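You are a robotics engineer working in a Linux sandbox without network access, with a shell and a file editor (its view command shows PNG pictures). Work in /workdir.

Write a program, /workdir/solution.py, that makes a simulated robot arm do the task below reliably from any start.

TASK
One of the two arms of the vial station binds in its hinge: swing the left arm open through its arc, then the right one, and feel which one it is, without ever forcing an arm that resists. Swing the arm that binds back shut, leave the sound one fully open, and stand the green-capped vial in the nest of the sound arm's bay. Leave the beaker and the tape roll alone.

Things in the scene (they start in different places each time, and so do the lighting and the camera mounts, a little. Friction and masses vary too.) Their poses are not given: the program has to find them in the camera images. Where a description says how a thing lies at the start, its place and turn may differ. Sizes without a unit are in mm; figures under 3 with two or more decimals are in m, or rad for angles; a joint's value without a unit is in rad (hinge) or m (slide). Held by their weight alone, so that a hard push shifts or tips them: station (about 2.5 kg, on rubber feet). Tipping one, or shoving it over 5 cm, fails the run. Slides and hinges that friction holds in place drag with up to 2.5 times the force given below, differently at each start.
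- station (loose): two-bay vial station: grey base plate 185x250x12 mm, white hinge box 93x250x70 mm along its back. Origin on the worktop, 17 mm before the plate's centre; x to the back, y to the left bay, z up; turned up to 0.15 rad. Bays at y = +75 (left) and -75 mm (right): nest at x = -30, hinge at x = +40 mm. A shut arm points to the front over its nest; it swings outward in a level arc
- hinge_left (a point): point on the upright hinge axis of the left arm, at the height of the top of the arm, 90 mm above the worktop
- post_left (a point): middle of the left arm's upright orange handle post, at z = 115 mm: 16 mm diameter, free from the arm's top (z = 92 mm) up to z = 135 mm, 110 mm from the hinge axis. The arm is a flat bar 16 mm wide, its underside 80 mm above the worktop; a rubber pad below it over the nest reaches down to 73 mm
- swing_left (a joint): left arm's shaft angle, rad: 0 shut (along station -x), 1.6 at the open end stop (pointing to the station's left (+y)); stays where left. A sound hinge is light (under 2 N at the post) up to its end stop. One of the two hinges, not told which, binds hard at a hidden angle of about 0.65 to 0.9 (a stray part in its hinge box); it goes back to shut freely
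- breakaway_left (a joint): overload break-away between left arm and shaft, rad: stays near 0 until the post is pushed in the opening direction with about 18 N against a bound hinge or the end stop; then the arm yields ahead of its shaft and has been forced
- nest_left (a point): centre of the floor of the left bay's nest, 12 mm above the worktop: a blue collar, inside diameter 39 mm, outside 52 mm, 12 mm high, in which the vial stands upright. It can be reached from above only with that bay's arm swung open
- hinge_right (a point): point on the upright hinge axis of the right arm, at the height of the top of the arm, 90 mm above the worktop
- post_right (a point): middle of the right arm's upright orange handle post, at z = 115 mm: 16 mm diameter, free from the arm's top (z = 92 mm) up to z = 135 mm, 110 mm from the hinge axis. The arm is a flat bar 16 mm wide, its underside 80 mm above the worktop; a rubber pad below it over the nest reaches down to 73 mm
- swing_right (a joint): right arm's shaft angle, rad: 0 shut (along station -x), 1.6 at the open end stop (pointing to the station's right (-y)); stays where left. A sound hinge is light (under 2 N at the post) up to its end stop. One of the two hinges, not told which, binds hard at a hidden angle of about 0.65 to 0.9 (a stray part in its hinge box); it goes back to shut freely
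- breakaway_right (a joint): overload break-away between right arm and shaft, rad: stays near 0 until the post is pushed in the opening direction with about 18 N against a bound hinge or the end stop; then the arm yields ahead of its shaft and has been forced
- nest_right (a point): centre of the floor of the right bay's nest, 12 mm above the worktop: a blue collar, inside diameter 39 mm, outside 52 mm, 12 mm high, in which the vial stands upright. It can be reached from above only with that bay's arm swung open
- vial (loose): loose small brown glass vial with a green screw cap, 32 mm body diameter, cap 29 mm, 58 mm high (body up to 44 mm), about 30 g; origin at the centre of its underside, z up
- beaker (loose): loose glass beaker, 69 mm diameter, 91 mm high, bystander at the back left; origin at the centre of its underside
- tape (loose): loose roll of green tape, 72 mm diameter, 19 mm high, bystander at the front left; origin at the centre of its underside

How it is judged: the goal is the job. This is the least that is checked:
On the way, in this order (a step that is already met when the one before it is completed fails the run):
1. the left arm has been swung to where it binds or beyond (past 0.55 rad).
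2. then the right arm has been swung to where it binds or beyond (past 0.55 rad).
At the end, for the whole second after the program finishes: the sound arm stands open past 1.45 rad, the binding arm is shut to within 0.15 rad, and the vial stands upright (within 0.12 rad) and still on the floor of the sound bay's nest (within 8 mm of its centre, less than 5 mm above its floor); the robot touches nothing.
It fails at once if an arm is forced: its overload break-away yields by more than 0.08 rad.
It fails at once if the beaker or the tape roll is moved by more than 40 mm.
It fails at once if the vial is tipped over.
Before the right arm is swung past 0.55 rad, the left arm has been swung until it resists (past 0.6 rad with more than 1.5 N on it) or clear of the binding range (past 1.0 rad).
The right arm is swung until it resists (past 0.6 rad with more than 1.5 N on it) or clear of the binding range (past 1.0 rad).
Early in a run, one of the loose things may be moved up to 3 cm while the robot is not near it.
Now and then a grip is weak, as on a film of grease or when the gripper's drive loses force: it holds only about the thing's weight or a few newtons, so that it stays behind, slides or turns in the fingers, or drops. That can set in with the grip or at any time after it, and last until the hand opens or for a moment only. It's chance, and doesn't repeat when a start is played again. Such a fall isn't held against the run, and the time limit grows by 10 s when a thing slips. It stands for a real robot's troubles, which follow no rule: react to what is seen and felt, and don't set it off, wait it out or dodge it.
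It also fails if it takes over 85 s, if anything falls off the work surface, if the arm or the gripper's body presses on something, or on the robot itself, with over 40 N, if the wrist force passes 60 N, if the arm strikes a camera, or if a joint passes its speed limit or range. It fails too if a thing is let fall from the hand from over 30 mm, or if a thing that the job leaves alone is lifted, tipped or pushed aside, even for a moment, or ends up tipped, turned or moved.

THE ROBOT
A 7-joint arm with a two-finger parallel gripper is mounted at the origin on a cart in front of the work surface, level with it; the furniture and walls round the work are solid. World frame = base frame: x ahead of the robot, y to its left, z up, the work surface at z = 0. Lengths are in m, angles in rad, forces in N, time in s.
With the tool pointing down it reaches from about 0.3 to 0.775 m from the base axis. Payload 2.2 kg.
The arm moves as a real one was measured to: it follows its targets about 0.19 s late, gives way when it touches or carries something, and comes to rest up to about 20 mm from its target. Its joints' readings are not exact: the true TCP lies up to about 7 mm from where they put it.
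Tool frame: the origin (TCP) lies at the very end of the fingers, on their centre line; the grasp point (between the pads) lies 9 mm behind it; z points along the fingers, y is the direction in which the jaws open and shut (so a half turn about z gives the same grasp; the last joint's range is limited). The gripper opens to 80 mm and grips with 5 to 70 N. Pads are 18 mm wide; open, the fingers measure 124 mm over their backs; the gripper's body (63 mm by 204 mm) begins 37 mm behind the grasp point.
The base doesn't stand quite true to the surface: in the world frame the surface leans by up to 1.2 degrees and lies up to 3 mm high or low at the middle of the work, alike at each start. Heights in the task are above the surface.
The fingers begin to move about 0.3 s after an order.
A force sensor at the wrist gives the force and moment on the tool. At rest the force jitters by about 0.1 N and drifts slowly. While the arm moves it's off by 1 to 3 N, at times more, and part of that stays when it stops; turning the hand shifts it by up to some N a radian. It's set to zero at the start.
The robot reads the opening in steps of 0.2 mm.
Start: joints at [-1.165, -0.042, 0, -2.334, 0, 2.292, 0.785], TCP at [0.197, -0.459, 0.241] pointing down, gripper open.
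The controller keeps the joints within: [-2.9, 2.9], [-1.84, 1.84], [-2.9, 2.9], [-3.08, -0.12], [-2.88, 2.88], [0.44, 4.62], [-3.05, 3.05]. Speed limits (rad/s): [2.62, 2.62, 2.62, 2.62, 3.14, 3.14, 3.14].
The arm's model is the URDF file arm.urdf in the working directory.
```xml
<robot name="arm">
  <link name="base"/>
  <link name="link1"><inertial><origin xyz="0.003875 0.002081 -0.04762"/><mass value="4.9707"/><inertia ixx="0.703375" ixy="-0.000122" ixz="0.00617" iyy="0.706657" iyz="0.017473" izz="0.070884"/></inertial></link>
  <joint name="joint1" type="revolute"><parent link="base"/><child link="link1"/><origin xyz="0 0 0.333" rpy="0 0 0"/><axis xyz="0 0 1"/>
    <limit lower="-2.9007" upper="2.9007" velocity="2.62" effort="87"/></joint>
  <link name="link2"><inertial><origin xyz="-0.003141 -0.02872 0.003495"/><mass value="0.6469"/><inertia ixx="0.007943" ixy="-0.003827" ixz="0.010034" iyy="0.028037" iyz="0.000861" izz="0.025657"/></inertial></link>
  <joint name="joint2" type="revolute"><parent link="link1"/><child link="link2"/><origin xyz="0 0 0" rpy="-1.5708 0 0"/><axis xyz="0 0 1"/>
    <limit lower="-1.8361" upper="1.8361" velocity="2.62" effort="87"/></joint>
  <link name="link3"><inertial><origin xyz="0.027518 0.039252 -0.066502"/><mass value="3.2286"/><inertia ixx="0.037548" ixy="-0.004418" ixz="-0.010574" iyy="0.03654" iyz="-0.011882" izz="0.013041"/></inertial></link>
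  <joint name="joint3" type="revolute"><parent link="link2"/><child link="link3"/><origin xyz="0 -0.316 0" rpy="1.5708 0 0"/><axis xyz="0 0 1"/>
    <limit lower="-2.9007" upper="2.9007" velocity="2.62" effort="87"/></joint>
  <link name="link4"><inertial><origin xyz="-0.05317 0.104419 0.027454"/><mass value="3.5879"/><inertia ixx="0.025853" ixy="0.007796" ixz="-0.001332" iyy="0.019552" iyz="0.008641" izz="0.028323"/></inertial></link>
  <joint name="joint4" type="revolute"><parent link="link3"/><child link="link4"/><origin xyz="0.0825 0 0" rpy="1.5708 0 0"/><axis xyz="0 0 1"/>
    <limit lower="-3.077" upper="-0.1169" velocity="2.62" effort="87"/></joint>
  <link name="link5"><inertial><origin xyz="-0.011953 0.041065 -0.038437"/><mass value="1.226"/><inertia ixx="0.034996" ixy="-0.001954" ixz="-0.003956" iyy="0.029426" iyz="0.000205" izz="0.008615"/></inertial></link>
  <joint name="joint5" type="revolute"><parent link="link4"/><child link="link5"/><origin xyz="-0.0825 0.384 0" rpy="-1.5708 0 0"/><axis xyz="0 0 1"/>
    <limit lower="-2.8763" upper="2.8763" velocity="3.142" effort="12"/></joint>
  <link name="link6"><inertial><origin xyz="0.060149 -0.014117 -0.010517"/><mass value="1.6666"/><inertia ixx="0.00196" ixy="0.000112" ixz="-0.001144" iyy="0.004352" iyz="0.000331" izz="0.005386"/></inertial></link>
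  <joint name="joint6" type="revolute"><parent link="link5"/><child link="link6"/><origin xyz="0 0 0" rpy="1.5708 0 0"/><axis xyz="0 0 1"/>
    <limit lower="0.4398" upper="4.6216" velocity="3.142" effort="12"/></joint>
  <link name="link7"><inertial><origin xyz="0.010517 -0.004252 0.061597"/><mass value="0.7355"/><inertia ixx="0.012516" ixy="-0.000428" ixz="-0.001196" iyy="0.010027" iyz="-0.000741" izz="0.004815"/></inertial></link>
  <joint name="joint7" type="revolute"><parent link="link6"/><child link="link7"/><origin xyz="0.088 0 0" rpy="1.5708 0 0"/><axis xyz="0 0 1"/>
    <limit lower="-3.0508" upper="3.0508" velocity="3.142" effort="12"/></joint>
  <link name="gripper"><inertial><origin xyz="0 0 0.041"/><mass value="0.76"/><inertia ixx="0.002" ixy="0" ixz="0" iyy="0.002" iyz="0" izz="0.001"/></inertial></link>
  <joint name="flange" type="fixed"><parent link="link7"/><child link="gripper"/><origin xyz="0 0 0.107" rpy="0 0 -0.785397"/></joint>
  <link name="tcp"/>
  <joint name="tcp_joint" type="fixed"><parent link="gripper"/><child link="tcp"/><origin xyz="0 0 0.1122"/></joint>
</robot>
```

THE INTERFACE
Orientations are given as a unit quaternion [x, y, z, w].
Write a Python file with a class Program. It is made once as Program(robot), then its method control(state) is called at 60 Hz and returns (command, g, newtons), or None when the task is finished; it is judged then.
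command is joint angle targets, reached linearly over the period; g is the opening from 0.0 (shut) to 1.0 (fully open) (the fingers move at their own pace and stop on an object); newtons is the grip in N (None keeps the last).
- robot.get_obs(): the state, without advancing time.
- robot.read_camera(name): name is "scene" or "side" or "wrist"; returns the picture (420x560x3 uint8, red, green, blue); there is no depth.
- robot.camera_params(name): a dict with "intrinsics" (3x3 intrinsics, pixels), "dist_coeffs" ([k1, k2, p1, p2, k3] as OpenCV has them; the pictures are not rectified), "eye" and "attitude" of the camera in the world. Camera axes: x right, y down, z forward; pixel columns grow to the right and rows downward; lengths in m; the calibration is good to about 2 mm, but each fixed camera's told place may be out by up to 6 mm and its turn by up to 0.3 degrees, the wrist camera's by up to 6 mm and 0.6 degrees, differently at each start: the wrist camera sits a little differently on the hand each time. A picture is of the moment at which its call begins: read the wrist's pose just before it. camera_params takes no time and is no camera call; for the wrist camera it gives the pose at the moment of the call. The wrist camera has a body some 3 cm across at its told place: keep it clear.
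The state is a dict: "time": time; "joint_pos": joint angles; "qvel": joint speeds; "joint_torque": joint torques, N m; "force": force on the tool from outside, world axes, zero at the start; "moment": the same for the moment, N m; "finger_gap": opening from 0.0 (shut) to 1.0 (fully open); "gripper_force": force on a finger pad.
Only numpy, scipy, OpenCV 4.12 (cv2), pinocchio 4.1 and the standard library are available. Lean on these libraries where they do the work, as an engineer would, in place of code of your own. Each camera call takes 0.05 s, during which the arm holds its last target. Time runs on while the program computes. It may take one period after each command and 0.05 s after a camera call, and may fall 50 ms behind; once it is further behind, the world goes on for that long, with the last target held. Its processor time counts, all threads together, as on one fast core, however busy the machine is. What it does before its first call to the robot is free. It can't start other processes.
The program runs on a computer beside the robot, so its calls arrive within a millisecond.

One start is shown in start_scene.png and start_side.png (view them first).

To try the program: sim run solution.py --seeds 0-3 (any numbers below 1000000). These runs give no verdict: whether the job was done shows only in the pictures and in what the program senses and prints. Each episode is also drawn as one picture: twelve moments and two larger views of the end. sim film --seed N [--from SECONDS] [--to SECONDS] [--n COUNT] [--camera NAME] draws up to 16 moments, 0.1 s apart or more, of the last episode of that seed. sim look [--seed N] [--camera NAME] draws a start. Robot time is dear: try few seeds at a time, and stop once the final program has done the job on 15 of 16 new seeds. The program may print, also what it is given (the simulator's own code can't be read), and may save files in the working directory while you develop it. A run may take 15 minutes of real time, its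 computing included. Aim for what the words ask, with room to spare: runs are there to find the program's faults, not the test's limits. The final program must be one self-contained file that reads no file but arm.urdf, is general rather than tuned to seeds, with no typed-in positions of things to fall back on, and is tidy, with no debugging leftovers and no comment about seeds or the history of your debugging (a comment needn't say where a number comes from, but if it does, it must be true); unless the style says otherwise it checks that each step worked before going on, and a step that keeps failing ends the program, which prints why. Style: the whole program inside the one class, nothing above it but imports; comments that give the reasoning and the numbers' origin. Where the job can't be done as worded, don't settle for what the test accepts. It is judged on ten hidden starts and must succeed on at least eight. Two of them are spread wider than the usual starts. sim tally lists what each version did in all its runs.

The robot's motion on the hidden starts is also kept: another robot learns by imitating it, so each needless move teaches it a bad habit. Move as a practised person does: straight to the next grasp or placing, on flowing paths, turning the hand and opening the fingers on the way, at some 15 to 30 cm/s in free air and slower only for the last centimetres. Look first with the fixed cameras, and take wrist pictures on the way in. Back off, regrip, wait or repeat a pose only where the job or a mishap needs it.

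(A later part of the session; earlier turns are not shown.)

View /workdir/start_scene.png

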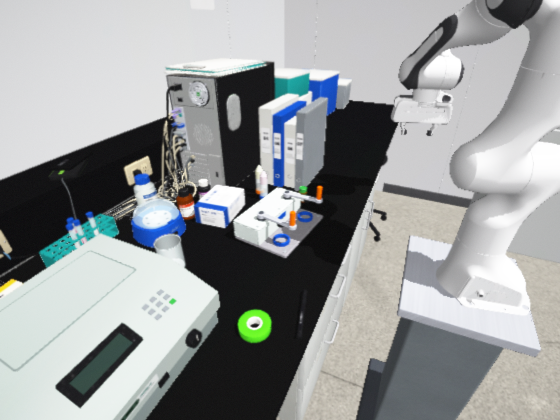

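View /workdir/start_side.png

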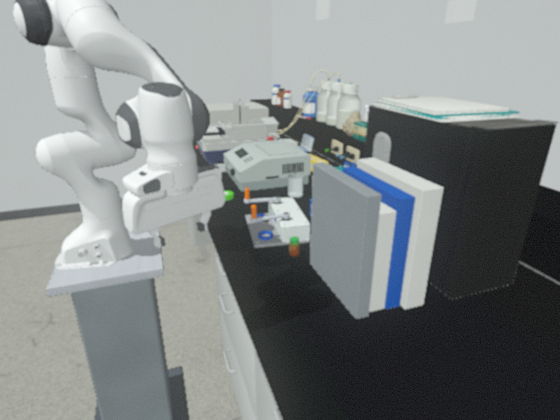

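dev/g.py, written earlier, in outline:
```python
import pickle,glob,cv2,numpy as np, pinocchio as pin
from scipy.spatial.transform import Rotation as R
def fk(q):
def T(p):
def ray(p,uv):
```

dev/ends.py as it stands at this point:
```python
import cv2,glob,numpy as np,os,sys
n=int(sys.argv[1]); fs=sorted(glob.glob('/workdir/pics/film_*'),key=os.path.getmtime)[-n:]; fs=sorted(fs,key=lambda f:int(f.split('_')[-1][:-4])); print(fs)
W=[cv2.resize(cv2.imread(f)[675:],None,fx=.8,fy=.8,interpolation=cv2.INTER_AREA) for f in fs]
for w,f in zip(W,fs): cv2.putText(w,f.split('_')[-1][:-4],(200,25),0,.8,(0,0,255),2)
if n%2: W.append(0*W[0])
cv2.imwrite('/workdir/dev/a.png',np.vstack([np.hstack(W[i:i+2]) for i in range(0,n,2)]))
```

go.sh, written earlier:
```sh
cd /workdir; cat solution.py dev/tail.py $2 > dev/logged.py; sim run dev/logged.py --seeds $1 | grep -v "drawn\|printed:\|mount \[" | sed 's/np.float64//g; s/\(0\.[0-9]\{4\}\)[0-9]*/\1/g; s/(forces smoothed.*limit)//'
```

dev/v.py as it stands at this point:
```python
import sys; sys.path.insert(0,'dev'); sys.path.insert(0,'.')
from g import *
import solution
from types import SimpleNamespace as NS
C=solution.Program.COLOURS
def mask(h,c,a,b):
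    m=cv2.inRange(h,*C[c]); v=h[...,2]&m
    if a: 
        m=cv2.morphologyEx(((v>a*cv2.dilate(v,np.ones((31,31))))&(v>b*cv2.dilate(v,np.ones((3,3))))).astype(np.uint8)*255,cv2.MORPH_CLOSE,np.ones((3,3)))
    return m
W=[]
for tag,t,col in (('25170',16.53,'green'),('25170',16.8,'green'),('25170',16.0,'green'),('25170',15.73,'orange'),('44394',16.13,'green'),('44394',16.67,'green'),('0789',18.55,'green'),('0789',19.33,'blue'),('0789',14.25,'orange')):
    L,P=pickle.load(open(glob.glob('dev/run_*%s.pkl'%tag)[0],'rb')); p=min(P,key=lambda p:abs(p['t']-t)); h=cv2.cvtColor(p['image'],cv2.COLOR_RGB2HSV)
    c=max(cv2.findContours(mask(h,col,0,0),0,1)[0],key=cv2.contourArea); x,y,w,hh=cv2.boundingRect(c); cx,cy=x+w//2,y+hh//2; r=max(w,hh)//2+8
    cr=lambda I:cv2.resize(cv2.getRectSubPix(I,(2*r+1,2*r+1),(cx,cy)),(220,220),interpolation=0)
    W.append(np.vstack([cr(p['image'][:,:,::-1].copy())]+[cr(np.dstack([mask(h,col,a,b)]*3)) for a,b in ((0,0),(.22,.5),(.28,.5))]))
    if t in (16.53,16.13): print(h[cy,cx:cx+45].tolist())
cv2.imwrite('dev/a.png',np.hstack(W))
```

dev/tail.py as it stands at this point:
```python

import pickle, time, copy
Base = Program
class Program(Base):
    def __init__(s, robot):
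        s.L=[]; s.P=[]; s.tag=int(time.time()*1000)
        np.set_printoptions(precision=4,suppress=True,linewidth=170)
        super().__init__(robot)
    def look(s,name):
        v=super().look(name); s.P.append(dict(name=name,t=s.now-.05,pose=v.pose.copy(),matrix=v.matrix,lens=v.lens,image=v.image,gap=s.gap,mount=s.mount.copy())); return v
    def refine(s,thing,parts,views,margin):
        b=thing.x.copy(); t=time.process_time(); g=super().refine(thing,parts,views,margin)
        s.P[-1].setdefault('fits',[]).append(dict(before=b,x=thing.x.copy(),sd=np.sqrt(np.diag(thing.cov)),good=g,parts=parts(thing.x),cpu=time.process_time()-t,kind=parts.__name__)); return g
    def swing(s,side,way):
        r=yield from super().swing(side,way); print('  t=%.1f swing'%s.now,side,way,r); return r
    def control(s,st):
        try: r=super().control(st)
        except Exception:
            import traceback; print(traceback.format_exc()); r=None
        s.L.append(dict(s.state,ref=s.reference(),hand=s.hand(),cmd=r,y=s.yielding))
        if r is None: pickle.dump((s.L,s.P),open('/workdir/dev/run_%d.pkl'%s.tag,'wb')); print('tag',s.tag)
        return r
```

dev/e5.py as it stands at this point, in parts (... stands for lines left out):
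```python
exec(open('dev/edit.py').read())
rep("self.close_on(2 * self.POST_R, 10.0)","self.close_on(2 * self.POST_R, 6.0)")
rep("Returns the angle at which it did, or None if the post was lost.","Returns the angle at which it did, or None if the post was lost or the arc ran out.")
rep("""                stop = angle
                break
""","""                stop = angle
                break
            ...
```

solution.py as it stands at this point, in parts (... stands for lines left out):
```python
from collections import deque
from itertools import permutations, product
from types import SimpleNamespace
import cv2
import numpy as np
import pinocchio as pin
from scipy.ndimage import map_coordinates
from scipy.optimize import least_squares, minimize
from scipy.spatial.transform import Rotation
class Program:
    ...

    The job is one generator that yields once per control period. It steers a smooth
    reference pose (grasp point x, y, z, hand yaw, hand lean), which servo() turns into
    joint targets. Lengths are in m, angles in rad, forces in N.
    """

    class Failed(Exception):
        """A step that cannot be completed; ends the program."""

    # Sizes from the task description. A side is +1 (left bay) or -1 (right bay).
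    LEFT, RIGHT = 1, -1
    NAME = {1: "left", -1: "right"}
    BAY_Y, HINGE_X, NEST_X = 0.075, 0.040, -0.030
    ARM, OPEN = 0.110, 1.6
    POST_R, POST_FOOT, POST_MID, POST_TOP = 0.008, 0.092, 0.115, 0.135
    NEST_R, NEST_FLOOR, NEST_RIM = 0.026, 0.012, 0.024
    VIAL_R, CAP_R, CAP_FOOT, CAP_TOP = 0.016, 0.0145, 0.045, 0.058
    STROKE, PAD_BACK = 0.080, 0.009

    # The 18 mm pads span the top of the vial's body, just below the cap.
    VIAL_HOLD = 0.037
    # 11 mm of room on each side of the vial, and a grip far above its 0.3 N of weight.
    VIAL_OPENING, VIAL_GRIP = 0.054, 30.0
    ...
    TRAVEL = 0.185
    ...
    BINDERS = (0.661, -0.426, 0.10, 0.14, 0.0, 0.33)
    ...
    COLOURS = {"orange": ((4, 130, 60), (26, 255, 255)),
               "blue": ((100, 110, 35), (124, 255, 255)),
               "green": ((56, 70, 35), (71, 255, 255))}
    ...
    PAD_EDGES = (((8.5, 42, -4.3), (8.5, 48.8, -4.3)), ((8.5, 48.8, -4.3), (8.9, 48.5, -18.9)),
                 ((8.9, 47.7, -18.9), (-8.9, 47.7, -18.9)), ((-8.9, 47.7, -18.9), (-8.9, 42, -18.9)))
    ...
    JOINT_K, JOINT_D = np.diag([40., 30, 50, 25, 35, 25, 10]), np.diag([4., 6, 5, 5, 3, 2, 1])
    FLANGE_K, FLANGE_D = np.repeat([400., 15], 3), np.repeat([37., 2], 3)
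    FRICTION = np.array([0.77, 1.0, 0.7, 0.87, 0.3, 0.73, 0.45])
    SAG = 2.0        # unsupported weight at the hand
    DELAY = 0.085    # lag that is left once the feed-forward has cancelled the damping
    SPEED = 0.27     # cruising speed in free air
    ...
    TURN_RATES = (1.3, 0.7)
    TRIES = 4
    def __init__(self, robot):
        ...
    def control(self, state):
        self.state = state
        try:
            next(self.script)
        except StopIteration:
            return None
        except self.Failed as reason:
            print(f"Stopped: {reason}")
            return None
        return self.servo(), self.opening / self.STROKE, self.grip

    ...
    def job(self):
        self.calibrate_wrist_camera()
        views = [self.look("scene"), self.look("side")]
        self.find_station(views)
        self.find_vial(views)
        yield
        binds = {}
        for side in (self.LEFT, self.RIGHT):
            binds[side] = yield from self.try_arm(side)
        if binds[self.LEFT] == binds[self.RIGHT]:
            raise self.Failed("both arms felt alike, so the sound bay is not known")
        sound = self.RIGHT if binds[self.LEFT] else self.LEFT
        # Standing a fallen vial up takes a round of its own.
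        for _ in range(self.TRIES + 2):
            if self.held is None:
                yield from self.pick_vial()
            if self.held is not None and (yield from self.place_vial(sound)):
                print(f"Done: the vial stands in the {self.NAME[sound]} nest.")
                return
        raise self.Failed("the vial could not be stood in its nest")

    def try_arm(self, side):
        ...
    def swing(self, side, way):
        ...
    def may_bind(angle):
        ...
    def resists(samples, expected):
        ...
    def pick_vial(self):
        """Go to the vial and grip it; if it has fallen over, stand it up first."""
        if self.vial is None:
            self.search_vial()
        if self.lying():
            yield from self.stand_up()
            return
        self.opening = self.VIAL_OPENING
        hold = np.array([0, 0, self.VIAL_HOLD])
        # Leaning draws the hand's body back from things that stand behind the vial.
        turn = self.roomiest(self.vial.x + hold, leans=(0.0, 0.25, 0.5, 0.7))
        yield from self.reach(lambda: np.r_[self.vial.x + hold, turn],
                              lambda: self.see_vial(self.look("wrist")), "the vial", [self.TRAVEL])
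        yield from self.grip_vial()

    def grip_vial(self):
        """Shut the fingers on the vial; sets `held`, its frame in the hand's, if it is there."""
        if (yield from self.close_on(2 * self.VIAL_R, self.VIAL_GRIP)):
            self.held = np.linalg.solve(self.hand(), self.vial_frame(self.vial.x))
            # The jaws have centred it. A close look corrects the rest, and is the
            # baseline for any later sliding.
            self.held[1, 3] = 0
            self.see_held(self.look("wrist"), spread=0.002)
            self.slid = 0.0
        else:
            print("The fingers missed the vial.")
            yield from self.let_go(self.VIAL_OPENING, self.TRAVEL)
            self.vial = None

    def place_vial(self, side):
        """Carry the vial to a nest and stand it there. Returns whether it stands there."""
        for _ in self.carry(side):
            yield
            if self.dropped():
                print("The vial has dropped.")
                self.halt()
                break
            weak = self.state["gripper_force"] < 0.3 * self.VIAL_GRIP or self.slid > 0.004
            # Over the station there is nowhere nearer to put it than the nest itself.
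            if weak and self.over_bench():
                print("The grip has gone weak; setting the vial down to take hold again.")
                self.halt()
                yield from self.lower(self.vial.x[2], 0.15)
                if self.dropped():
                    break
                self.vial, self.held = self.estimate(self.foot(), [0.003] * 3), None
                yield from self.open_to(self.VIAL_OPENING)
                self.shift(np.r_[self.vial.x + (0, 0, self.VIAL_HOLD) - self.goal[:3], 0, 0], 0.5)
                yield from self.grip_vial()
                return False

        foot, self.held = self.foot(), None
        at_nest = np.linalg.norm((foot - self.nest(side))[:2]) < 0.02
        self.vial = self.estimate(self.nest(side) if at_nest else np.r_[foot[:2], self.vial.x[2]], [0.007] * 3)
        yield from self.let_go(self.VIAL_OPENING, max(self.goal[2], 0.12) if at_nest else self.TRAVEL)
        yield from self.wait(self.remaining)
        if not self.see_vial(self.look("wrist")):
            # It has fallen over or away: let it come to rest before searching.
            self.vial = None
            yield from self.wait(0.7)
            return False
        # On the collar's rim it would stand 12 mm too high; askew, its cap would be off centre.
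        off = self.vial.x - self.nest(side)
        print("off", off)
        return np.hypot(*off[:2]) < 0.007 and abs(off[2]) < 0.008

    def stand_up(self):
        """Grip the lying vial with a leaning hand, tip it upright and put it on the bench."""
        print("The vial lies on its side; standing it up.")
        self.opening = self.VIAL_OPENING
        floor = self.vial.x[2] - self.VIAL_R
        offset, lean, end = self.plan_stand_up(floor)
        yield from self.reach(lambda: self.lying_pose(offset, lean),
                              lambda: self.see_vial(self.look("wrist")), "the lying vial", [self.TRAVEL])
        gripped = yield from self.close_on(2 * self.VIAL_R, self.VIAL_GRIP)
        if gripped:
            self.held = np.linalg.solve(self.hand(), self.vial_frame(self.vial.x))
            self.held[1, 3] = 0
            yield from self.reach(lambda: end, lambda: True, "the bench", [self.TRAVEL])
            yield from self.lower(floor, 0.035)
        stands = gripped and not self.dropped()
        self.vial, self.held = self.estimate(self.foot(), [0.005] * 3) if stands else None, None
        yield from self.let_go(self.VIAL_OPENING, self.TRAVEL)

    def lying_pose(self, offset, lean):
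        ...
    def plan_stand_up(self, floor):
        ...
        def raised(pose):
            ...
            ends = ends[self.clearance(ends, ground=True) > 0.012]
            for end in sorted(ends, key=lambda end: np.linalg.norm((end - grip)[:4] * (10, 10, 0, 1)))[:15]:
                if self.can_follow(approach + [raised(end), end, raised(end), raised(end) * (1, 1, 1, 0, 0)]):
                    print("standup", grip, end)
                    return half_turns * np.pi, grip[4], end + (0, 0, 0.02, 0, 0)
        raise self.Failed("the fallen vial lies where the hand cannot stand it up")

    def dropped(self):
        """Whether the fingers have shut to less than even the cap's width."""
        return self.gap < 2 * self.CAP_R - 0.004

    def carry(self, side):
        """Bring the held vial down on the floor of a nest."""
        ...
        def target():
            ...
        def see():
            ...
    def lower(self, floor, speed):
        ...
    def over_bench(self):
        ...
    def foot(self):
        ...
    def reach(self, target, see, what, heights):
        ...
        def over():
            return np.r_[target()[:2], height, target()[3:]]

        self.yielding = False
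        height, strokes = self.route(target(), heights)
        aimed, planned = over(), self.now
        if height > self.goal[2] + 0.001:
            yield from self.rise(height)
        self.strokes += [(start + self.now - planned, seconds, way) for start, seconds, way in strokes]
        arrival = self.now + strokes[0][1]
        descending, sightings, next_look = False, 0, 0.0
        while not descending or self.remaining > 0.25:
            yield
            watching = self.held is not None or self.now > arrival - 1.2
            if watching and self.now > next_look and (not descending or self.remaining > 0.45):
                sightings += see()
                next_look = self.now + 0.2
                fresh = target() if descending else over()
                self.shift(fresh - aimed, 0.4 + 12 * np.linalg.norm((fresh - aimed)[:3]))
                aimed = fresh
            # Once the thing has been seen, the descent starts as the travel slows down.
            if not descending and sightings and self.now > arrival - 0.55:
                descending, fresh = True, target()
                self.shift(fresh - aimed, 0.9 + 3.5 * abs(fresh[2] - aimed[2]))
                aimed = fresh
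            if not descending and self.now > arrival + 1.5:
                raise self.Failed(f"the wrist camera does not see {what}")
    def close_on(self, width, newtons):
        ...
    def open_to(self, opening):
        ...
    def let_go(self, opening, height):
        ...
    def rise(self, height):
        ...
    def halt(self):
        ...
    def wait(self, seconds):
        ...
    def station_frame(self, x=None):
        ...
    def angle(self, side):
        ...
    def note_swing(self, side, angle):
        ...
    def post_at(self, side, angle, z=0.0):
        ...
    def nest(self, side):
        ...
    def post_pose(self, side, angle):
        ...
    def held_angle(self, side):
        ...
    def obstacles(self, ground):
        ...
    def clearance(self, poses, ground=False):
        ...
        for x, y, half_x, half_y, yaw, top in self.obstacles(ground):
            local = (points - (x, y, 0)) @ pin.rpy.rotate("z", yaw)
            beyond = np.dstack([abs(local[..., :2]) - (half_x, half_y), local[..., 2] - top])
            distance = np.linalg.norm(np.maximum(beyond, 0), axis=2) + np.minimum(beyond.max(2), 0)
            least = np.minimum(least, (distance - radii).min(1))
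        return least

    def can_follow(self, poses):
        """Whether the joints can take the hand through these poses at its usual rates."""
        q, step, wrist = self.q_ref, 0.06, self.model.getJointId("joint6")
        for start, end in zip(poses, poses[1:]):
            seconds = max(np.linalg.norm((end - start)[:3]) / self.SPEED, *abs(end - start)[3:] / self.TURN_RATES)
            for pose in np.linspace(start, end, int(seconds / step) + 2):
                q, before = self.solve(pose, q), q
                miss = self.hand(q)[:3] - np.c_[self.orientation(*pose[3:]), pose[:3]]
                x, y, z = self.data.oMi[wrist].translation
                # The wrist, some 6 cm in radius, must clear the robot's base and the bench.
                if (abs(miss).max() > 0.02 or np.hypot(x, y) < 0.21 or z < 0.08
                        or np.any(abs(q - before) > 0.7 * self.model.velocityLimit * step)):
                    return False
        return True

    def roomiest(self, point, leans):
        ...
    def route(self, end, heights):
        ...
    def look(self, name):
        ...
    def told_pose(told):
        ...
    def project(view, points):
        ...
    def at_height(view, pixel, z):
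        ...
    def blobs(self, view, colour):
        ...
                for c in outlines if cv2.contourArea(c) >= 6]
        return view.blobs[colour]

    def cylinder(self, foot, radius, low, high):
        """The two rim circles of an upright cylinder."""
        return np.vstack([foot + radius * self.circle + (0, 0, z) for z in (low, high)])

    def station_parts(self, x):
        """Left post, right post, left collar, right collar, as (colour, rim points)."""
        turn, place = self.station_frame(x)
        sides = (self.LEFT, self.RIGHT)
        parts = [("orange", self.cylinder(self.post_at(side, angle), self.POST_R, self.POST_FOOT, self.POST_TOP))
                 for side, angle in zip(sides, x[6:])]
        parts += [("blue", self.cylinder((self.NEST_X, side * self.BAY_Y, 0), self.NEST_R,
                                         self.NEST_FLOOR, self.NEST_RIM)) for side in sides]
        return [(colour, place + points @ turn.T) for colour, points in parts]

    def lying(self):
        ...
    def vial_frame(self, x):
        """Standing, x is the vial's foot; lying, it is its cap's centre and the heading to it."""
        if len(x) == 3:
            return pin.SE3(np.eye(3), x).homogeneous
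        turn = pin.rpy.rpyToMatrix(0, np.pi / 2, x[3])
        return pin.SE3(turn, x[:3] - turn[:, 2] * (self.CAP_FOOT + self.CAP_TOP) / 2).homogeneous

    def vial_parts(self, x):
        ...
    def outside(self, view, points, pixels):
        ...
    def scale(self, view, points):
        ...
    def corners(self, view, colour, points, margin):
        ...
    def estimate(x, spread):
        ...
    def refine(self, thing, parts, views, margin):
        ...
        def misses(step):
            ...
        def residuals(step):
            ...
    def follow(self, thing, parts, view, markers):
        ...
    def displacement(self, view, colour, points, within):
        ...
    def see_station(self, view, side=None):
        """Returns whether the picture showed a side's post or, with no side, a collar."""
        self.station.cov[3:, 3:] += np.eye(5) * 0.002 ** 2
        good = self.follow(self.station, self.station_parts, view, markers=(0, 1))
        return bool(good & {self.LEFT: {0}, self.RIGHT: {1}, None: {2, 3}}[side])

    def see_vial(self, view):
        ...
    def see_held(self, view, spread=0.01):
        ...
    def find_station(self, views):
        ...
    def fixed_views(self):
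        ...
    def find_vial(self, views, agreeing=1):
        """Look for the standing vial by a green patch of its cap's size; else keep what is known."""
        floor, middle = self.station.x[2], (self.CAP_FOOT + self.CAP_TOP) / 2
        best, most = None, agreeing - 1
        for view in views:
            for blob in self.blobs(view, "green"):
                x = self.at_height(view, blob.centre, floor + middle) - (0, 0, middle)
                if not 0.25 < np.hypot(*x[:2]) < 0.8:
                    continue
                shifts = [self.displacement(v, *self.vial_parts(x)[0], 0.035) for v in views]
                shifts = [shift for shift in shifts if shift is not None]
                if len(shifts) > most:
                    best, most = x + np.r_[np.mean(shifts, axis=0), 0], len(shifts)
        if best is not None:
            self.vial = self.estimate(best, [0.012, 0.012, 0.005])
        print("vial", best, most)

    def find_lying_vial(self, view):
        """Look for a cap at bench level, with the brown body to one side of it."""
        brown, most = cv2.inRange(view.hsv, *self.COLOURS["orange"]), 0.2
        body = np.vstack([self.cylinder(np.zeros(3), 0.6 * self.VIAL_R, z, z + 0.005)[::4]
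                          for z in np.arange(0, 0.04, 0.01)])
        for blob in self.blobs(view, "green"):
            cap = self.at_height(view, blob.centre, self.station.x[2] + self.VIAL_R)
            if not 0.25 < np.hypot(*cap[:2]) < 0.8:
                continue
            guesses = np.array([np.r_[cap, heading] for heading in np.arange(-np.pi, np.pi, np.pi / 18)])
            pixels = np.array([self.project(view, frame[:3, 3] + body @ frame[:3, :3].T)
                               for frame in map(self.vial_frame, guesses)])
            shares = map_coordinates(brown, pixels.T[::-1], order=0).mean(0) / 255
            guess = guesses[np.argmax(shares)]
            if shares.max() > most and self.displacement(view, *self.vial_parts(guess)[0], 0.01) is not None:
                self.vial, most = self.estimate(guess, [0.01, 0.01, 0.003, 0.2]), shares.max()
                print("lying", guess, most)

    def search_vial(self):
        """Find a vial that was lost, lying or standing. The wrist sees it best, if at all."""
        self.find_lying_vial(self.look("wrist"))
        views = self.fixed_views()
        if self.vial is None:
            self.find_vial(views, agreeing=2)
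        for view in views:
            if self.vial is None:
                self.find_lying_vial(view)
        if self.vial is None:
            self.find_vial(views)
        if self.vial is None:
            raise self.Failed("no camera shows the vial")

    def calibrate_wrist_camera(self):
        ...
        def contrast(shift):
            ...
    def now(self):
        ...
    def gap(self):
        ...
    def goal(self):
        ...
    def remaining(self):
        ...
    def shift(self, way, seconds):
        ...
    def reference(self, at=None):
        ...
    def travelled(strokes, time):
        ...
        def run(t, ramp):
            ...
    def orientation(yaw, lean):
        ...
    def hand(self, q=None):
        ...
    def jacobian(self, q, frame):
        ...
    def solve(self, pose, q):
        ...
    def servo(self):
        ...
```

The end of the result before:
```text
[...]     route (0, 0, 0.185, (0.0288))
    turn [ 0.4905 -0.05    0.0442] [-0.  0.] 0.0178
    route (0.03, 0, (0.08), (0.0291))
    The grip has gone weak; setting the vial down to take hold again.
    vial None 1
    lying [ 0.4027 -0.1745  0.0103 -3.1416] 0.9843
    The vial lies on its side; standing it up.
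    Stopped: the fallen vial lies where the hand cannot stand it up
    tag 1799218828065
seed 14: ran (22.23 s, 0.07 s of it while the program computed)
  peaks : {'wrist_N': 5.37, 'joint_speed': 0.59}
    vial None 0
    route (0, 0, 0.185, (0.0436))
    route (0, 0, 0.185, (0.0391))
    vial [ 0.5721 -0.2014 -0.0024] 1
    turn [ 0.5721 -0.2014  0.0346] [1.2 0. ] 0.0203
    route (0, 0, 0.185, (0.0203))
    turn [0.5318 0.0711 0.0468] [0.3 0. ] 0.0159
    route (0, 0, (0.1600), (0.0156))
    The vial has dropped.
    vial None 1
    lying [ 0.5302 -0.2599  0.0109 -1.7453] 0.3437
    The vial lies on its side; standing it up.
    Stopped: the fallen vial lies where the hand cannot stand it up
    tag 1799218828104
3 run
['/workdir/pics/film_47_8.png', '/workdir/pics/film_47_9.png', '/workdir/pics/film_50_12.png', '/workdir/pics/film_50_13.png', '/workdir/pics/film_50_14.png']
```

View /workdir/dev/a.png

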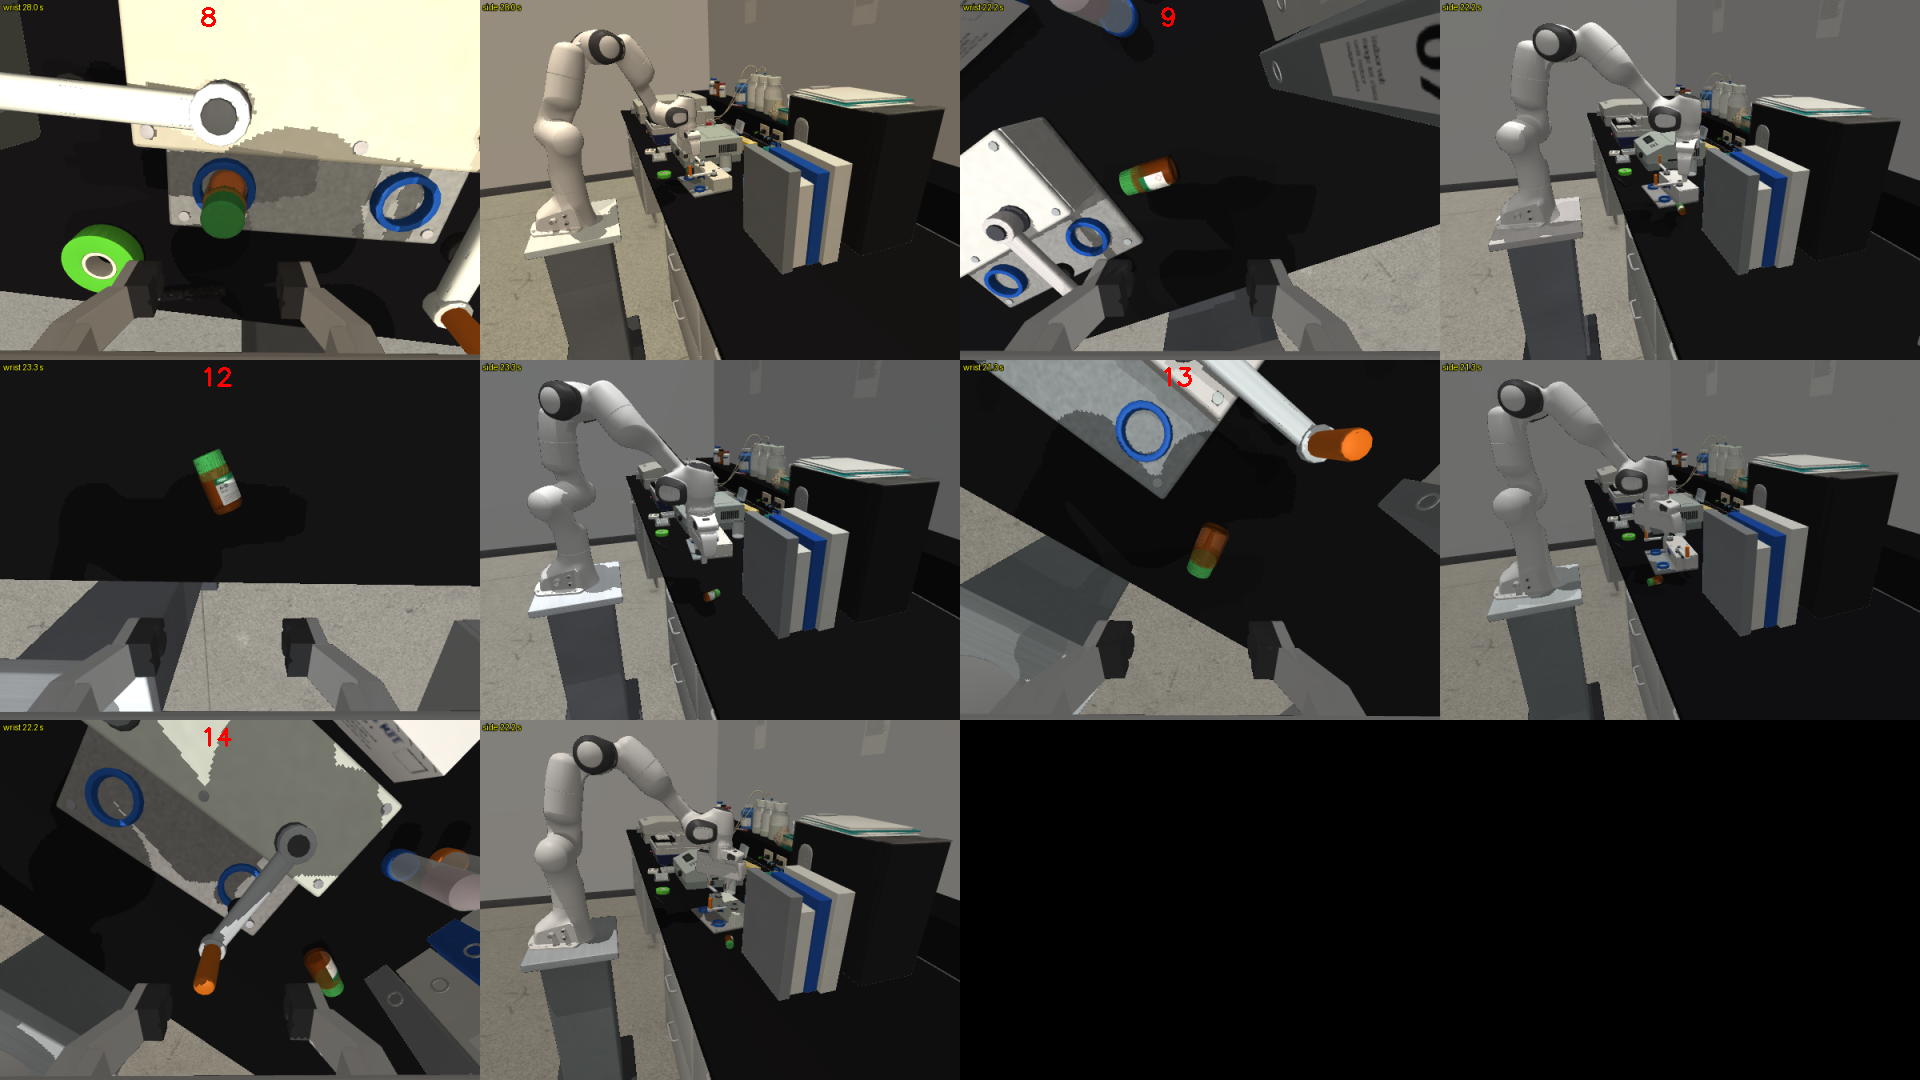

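```bash
cd /workdir; sed -i 's/s.tag=int(time.time()\*1000)/s.tag=int(time.time()*1e6)/' dev/tail.py; cat > dev/v.py <<'E'
import sys; sys.path.insert(0,'dev'); sys.path.insert(0,'.')
from g import *
import solution,time,io,contextlib
from types import SimpleNamespace as NS
class Rb:
    def get_obs(s): return D[0]['obs']
s=solution.Program(Rb()); W=[]
for tag in ('712633','828235','828065','828104','46671','46194'):
    try: L,P=pickle.load(open(glob.glob('dev/run_*%s.pkl'%tag)[0],'rb'))
    except Exception as e: print(e); continue
    p=[p for p in P if p['name']=='wrist'][-1]; v=NS(**p,hsv=cv2.cvtColor(p['image'],cv2.COLOR_RGB2HSV),blobs={})
    s.station=s.estimate([f for p in P for f in p.get('fits',[]) if f['kind']=='station_parts'][-1]['x'],[.001]*8); s.vial=None; s.mount=p['mount']
    s.find_lying_vial(v); b=max(s.blobs(v,'green'),key=lambda b:b.area); im=v.image[:,:,::-1].copy()
    im[b.outline[:,1].astype(int),b.outline[:,0].astype(int)]=(0,255,255)
    if s.vial:
        print(tag,s.see_vial(v),s.vial.x)
        cv2.polylines(im,[cv2.convexHull((s.project(v,s.vial_parts(s.vial.x)[0][1])*16).astype(np.int32))],True,(255,0,255),1,8,4)
    W.append(cv2.resize(cv2.getRectSubPix(im,(110,110),tuple(map(int,b.centre))),None,fx=3,fy=3,interpolation=0))
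cv2.imwrite('dev/a.png',np.hstack(W))
s.station=s.estimate([.52,.07,0,0,0,0,1.6,0],[.001]*8); s.opening=.054
s.origin=np.array([.45,-.15,.185,0,0]); q=s.q_ref
for u in np.linspace(0,1,100): q=s.solve(np.array([.2,-.46,.25,-1.165,0])*(1-u)+u*s.origin,q)
s.q_ref=q
for xy in ((.40,-.2),(.44,-.2),(.48,-.18),(.40,-.28),(.44,-.28),(.42,-.36)):
    o=''; t=time.time()
    for h in np.arange(-3,3.2,.5):
        s.vial=s.estimate([xy[0]+.022*np.cos(h),xy[1]+.022*np.sin(h),.016,h],[.01]*4)
        try:
            with contextlib.redirect_stdout(io.StringIO()): r=s.plan_stand_up(0)
            o+=' %5.2f'%r[1]
        except s.Failed: o+='   -  '
    print(xy,o,round(time.time()-t,1))
E
OMP_NUM_THREADS=1 python3 dev/v.py
```

View /workdir/dev/a.png

```text
lying [ 0.467  -0.2818  0.0149  0.3491] 0.5625
828235 True [ 0.4672 -0.2821  0.0172  0.3535]
lying [ 0.3998 -0.3065  0.0114 -1.5708] 0.421875
46671 True [ 0.4003 -0.3076  0.0142 -1.6024]
(0.4, -0.2)    -     -     -     -     -     -   -0.70 -0.70 -0.70   -     -    0.85   -   11.4
(0.44, -0.2)    -     -     -     -     -     -   -0.70 -0.70 -0.70   -     -    0.85   -   12.0
(0.48, -0.18)    -     -     -     -     -     -   -0.70 -0.70 -0.70 -0.55   -    0.85   -   9.8
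(0.4, -0.28)    -     -     -     -     -   -0.55   -   -0.70 -0.70 -0.70   -     -     -   8.0
(0.44, -0.28)    -     -     -     -     -     -     -   -0.70 -0.55 -0.70 -0.55   -     -   7.2
(0.42, -0.36)    -     -     -     -     -     -     -     -   -0.70 -0.70   -   -0.55   -   7.6
```

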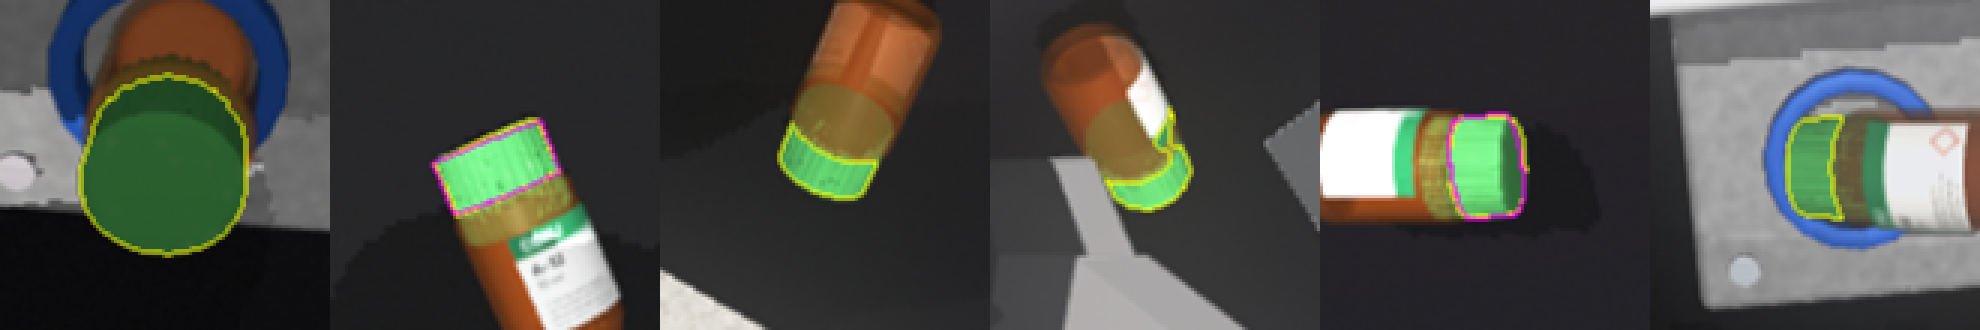

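```bash
cd /workdir; cat > dev/e7.py <<'E'
exec(open('dev/edit.py').read())
between("    def stand_up(self):","    def dropped(self)",'''    def recover_vial(self):
        """One move toward standing a fallen vial up: tip it upright, or first lay it handier."""
        print("The vial lies on its side; picking it up.")
        self.opening = self.VIAL_OPENING
        yield from self.wait(self.remaining)
        offset, lean, end, upright = self.plan_recovery()
        yield from self.reach(lambda: self.lying_pose(self.vial.x, offset, lean),
                              lambda: self.see_vial(self.look("wrist")), "the vial", [self.TRAVEL])
        if (yield from self.close_on(2 * self.VIAL_R, self.VIAL_GRIP)):
            self.held = np.linalg.solve(self.hand(), self.vial_frame(self.vial.x))
            self.held[1, 3] = 0
            yield from self.reach(lambda: end + (0, 0, 0.02, 0, 0), lambda: True, "the bench", [self.TRAVEL])
            yield from self.lower(self.vial.x[2] - upright * self.VIAL_R, 0.035)
        if self.held is None or self.dropped():
            self.vial = None
        elif upright:
            self.vial = self.estimate(self.foot(), [0.005] * 3)
        else:
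            axis = (self.hand() @ self.held)[:3, 2]
            self.vial = self.estimate(np.r_[self.foot() + self.CAP_MID * axis, np.arctan2(axis[1], axis[0])],
                                      [0.005, 0.005, 0.003, 0.1])
        self.held = None
        yield from self.let_go(self.VIAL_OPENING, self.TRAVEL)

    def lying_pose(self, x, offset, lean):
        """Hand pose across a lying vial's middle, 3 mm high to keep the tips off the bench."""
        middle = (self.vial_frame(x) @ (0, 0, self.CAP_TOP / 2, 1))[:3]
        return np.r_[middle + (0, 0, 0.003), x[3] + offset, lean]

    def plan_recovery(self):
        """Returns the grip's yaw offset and lean, the pose to end in, and whether that is upright.

        To stand the vial up, the hand starts tilted toward the cap and tips a quarter turn
        about the jaws. Where there is no room for that, an upright hand lays it on the free
        bench with its cap pointing ahead and to the left, which suits the joints.
        """
        def raised(pose):
            return np.r_[pose[:2], self.TRAVEL, pose[3:]]

        turn, place = self.station_frame()
        spots = [(place + turn @ (x, y, 0))[:2] for x in (-0.04, -0.07, -0.10, -0.13) for y in (-0.26, -0.33)]
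        spots = [spot for spot in spots if spot[0] > 0.39]    # 9 cm from the bench's edge
        z = self.vial.x[2]
        for tilt, half_turns in product((0.7, 0.55, 0.0, 0.3, -0.3), (0, 1, -1)):
            offset, way, upright = half_turns * np.pi, 1 if half_turns else -1, tilt > 0.5
            grip = self.lying_pose(self.vial.x, offset, way * tilt)
            if self.clearance([grip], ground=True)[0] < 0.004:
                continue
            q = self.rehearse([self.goal, raised(grip), grip, raised(grip)], self.q_ref)
            if q is None:
                continue
            if upright:
                ends = [np.r_[spot, z - self.VIAL_R + self.CAP_TOP / 2, yaw, grip[4] - way * np.pi / 2]
                        for spot in spots for yaw in np.arange(-2.4, 2.5, 0.4)]
            else:
                lies = [np.r_[spot, z, heading] for spot in spots for heading in (0.5, 0.9)]
                ends = [self.lying_pose(x, np.sign(grip[3]) * abs(offset), grip[4]) for x in lies
                        if self.clearance([self.lying_pose(x, 0, -0.7) + (0, 0, 0.015, 0, 0)], ground=True)[0] > 0.015]
            ends = [end for end in ends if self.clearance([end], ground=True)[0] > 0.004]
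            for end in sorted(ends, key=lambda end: np.linalg.norm((end - grip)[:4] * (10, 10, 0, 1)))[:12]:
                level = raised(end) * (1, 1, 1, 0, 0)
                if self.rehearse([raised(grip), raised(end), end, raised(end), level], q) is not None:
                    print("recover", grip, end)
                    return offset, grip[4], end, upright
        raise self.Failed("the fallen vial lies where the hand cannot take it")

''')
rep("yield from self.stand_up()","yield from self.recover_vial()")
rep('''    def can_follow(self, poses):
        """Whether the joints can take the hand through these poses at its usual rates."""
        q, step, wrist = self.q_ref, 0.06, self.model.getJointId("joint6")''','''    def rehearse(self, poses, q):
        """The joint angles after going through poses from q, or None if the arm can't."""
        step, wrist = 0.08, self.model.getJointId("joint6")''')
rep("""                    return False
        return True

    def roomiest""","""                    return None
        return q

    def roomiest""")
rep("VIAL_R, CAP_R, CAP_FOOT, CAP_TOP = 0.016, 0.0145, 0.045, 0.058","VIAL_R, CAP_R, CAP_FOOT, CAP_MID, CAP_TOP = 0.016, 0.0145, 0.045, 0.0515, 0.058")
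rep("turn[:, 2] * (self.CAP_FOOT + self.CAP_TOP) / 2","self.CAP_MID * turn[:, 2]")
rep("        floor, middle = self.station.x[2], (self.CAP_FOOT + self.CAP_TOP) / 2\n","")
rep("self.at_height(view, blob.centre, floor + middle) - (0, 0, middle)","self.at_height(view, blob.centre, self.station.x[2] + self.CAP_MID) - (0, 0, self.CAP_MID)")
rep("""            if shares.max() > most and self.displacement(view, *self.vial_parts(guess)[0], 0.01) is not None:""",
"""            # Seen through the body, only a crescent of the cap is green.
            size = blob.area / (2 * self.CAP_R * self.scale(view, cap[None])) ** 2
            if shares.max() > most and 0.2 < size < 1.4:""")
rep('''    def search_vial(self):
        """Find a vial that was lost, lying or standing. The wrist sees it best, if at all."""
        self.find_lying_vial(self.look("wrist"))
        views = self.fixed_views()
        if self.vial is None:
            self.find_vial(views, agreeing=2)
        for view in views:
''','''    def search_vial(self):
        """Find a lost vial. It stands if both fixed cameras agree on that; else try lying first."""
        views = self.fixed_views()
        self.find_vial(views, agreeing=2)
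        for view in [self.look("wrist")] + views:
''')
rep('''        if self.vial is None:
            self.search_vial()
''','''        if self.vial is None:
            # Let a fallen vial come to rest first.
            yield from self.wait(self.remaining + 0.5)
            self.search_vial()
''')
rep("""            # It has fallen over or away: let it come to rest before searching.
            self.vial = None
            yield from self.wait(0.7)
""","""            self.vial = None
""")
rep('''        # Standing a fallen vial up takes a round of its own.
        for _ in range(self.TRIES + 2):
            if self.held is None:
                yield from self.pick_vial()
''','''        # Standing a fallen vial up takes up to two rounds of its own.
        for _ in range(self.TRIES + 2):
            try:
                if self.held is None:
                    yield from self.pick_vial()
            except self.Unseen as reason:
                print(f"Searching again: {reason}.")
                self.vial = None
''')
rep('raise self.Failed(f"the wrist camera does not see {what}")','raise self.Unseen(f"the wrist camera does not see {what}")')
rep('''ends the program."""
''','''ends the program."""

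    class Unseen(Failed):
        """The hand has arrived over a thing that its camera does not show."""
''')
save()
E
python3 dev/e7.py; sed -i 's/s.plan_stand_up(0)/s.plan_recovery()/' dev/v.py; OMP_NUM_THREADS=1 python3 dev/v.py; bash dev/go.sh 12-14 dev/drop.py | grep -v "station \[\|arm \|held\|swing"; bash dev/go.sh 9 dev/drop.py | grep -v "station \[\|arm \|held\|swing"; python3 dev/ends.py 4
```

View /workdir/dev/a.png

```text
lying [ 0.467  -0.2818  0.0149  0.3491] 0.5625
828235 True [ 0.4672 -0.2821  0.0172  0.3535]
lying [ 0.3968 -0.1764  0.0103 -2.9671] 1.0
828065 True [ 0.4011 -0.1752  0.0102 -2.9287]
lying [ 0.5371 -0.2681  0.0109 -1.5708] 0.859375
828104 True [ 0.5351 -0.2626  0.0113 -1.7781]
lying [ 0.3998 -0.3065  0.0114 -1.5708] 0.421875
46671 True [ 0.4003 -0.3076  0.0142 -1.6024]
(0.4, -0.2)  -0.30 -0.00 -0.00 -0.00 -0.00 -0.00 -0.70 -0.70 -0.70 -0.55 -0.55 -0.00 -0.00 5.2
(0.44, -0.2)  -0.30 -0.00 -0.00 -0.00 -0.00 -0.00 -0.70 -0.70 -0.70 -0.55 -0.55 -0.00 -0.00 4.9
(0.48, -0.18)    -   -0.00 -0.00 -0.00 -0.00 -0.00 -0.70 -0.70 -0.70 -0.55 -0.55 -0.00 -0.00 4.1
(0.4, -0.28)  -0.30 -0.00 -0.00 -0.00 -0.00 -0.55 -0.00 -0.70 -0.70 -0.70 -0.00 -0.00 -0.00 4.2
(0.44, -0.28)  -0.30 -0.00 -0.00 -0.00 -0.00 -0.00 -0.00 -0.70 -0.55 -0.70 -0.70 -0.00 -0.00 3.7
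(0.42, -0.36)  -0.30 -0.00 -0.00 -0.00 -0.00 -0.00 -0.00 -0.00 -0.70 -0.70 -0.00 -0.55 -0.00 4.1
seed 12: ran (56.66 s, 1.29 s of it while the program computed)
  peaks : {'wrist_N': 5.47, 'joint_speed': 0.56}
    vial [ 0.41   -0.3192  0.0024] 1
    route (0, 0, 0.185, (0.0377))
    route (0, 0, 0.185, (0.0437))
    vial [ 0.4116 -0.3087 -0.0019] 2
    turn [ 0.4116 -0.3087  0.0351] [-0.  0.] 0.0520
    route (0, 0, 0.185, (0.0393))
    turn [0.5349 0.2384 0.0467] [-0.  0.] 0.0147
    route (0, 0, (0.2), (0.0270))
    The grip has gone weak; setting the vial down to take hold again.
    vial None 1
    lying [ 0.4674 -0.2826  0.0149  0.1745] 0.5781
    The vial lies on its side; picking it up.
    recover [ 0.4453 -0.2865  0.0179  0.1745 -0.    ] [ 0.4619 -0.174   0.0179  0.5    -0.    ]
    route (0, 0, 0.185, (0.0187))
    route (0, 0, 0.185, (0.0218))
    The vial lies on its side; picking it up.
    recover [ 0.4612 -0.1744  0.0218  0.5014 -0.    ] [ 0.4619 -0.174   0.0218  0.5    -0.    ]
    route (0, 0, 0.185, (0.0439))
    route (0, 0, 0.185, (0.0425))
    The vial lies on its side; picking it up.
    recover [ 0.4616 -0.1738  0.022   0.5021 -0.    ] [ 0.4619 -0.174   0.022   0.5    -0.    ]
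    route (0, 0, 0.185, (0.0439))
    route (0, 0, 0.185, (0.0430))
    The vial lies on its side; picking it up.
    recover [ 0.4618 -0.1737  0.0222  0.4979 -0.    ] [ 0.4619 -0.174   0.0222  0.5    -0.    ]
    route (0, 0, 0.185, (0.0439))
    route (0, 0, 0.185, (0.0430))
    The vial lies on its side; picking it up.
    recover [ 0.4619 -0.1738  0.0222  0.4969 -0.    ] [ 0.4619 -0.174   0.0222  0.5    -0.    ]
    route (0, 0, 0.185, (0.0439))
    route (0, 0, 0.185, (0.0419))
    Stopped: the vial could not be stood in its nest
    tag 1799219070876811
seed 13: ran (48.48 s, 0.37 s of it while the program computed)
  peaks : {'wrist_N': 6.34, 'joint_speed': 0.71}
    vial [ 0.4633 -0.1615 -0.0008] 1
    route (0, 0, 0.185, (0.0416))
    route (0, 0, 0.185, (0.0363))
    vial [ 0.4659 -0.1853 -0.0002] 2
    turn [ 0.4659 -0.1853  0.0368] [0.9 0. ] 0.0206
    route (0, 0, 0.185, (0.0288))
    turn [ 0.4905 -0.05    0.0442] [-0.  0.] 0.0178
    route (0.03, 0, (0.08), (0.0292))
    The grip has gone weak; setting the vial down to take hold again.
    vial None 1
    lying [ 0.3966 -0.1762  0.0103 -2.9671] 1.0
    The vial lies on its side; picking it up.
    recover [ 0.4188 -0.1723  0.0133 -2.9671 -0.3   ] [ 0.384  -0.2387  0.0133  0.5    -0.3   ]
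    route (0, 0, 0.185, (0.0740))
    route (0, 0, 0.185, (0.0605))
    The vial lies on its side; picking it up.
    recover [ 0.3852 -0.239   0.0227  0.5089 -0.7   ] [ 0.4038 -0.2279  0.0327  0.4     0.8708]
    route (0, 0, 0.185, (0.0645))
    route (0, 0, 0.185, (0.0638))
    turn [ 0.4083 -0.2269  0.0338] [0.15 0.  ] 0.0540
    route (0, 0, 0.185, (0.0797))
    turn [ 0.4905 -0.05    0.0442] [-0.  0.] 0.0178
    route (0, 0.3, (0.08), (0.0215))
    foot [ 0.0002 -0.0004  0.0015]
    off [ 0.0016 -0.0025  0.0008]
    Done: the vial stands in the right nest.
    tag 1799219070647338
seed 14: ran (22.01 s, 0.09 s of it while the program computed)
  peaks : {'wrist_N': 5.37, 'joint_speed': 0.59}
    vial None 0
    route (0, 0, 0.185, (0.0436))
    route (0, 0, 0.185, (0.0391))
    vial [ 0.5721 -0.2014 -0.0024] 1
    turn [ 0.5721 -0.2014  0.0346] [1.2 0. ] 0.0203
    route (0, 0, 0.185, (0.0203))
    turn [0.5318 0.0711 0.0468] [0.3 0. ] 0.0159
    route (0, 0, (0.1600), (0.0159))
    The vial has dropped.
    vial None 1
    lying [ 0.5388 -0.2688  0.0111 -1.7453] 0.8281
    The vial lies on its side; picking it up.
    Stopped: the fallen vial lies where the hand cannot take it
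    tag 1799219071044572
3 run
seed 9: ran (49.3 s, 0.17 s of it while the program computed)
  peaks : {'wrist_N': 9.62, 'joint_speed': 0.6}
    vial [ 0.5072 -0.1934  0.0007] 1
    route (0, 0, 0.185, (0.0403))
    route (0, 0, 0.185, (0.0397))
    vial [ 0.5363 -0.1942 -0.0016] 1
    turn [ 0.5363 -0.1942  0.0354] [-0.45  0.  ] 0.0252
    route (0, 0, 0.185, (0.0305))
    turn [0.4906 0.1272 0.0458] [-0.  0.] 0.0156
    route (0, 0, (0.1600), (0.0230))
    The grip has gone weak; setting the vial down to take hold again.
    vial None 1
    lying [ 0.5435 -0.106   0.0038  1.3963] 0.6718
    The vial lies on its side; picking it up.
    recover [ 0.5396 -0.1282  0.0068  1.3963 -0.    ] [ 0.4559 -0.2134  0.0068  0.9    -0.    ]
    route (0, 0.3, 0.185, (0.0253))
    route (0, 0.3, 0.185, (0.0201))
    The vial lies on its side; picking it up.
    recover [ 0.4579 -0.215   0.0299  0.9006 -0.7   ] [ 0.4756 -0.2655  0.0399  0.8     0.8708]
    route (0, 0, 0.185, (0.0220))
    route (0.03, 0, 0.185, (0.0200))
    turn [ 0.4794 -0.2627  0.0339] [0.3 0. ] 0.0231
    route (0, 0, 0.185, (0.0231))
    turn [0.482  0.1415 0.0345] [0.15 0.  ] 0.0155
    route (0, 0, (0.1800), (0.0166))
    foot [-0.0003 -0.0003 -0.0004]
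    off [ 0.0021 -0.0019 -0.0009]
    Done: the vial stands in the left nest.
    tag 1799219254074832
1 run
['/workdir/pics/film_54_9.png', '/workdir/pics/film_53_12.png', '/workdir/pics/film_53_13.png', '/workdir/pics/film_53_14.png']
```

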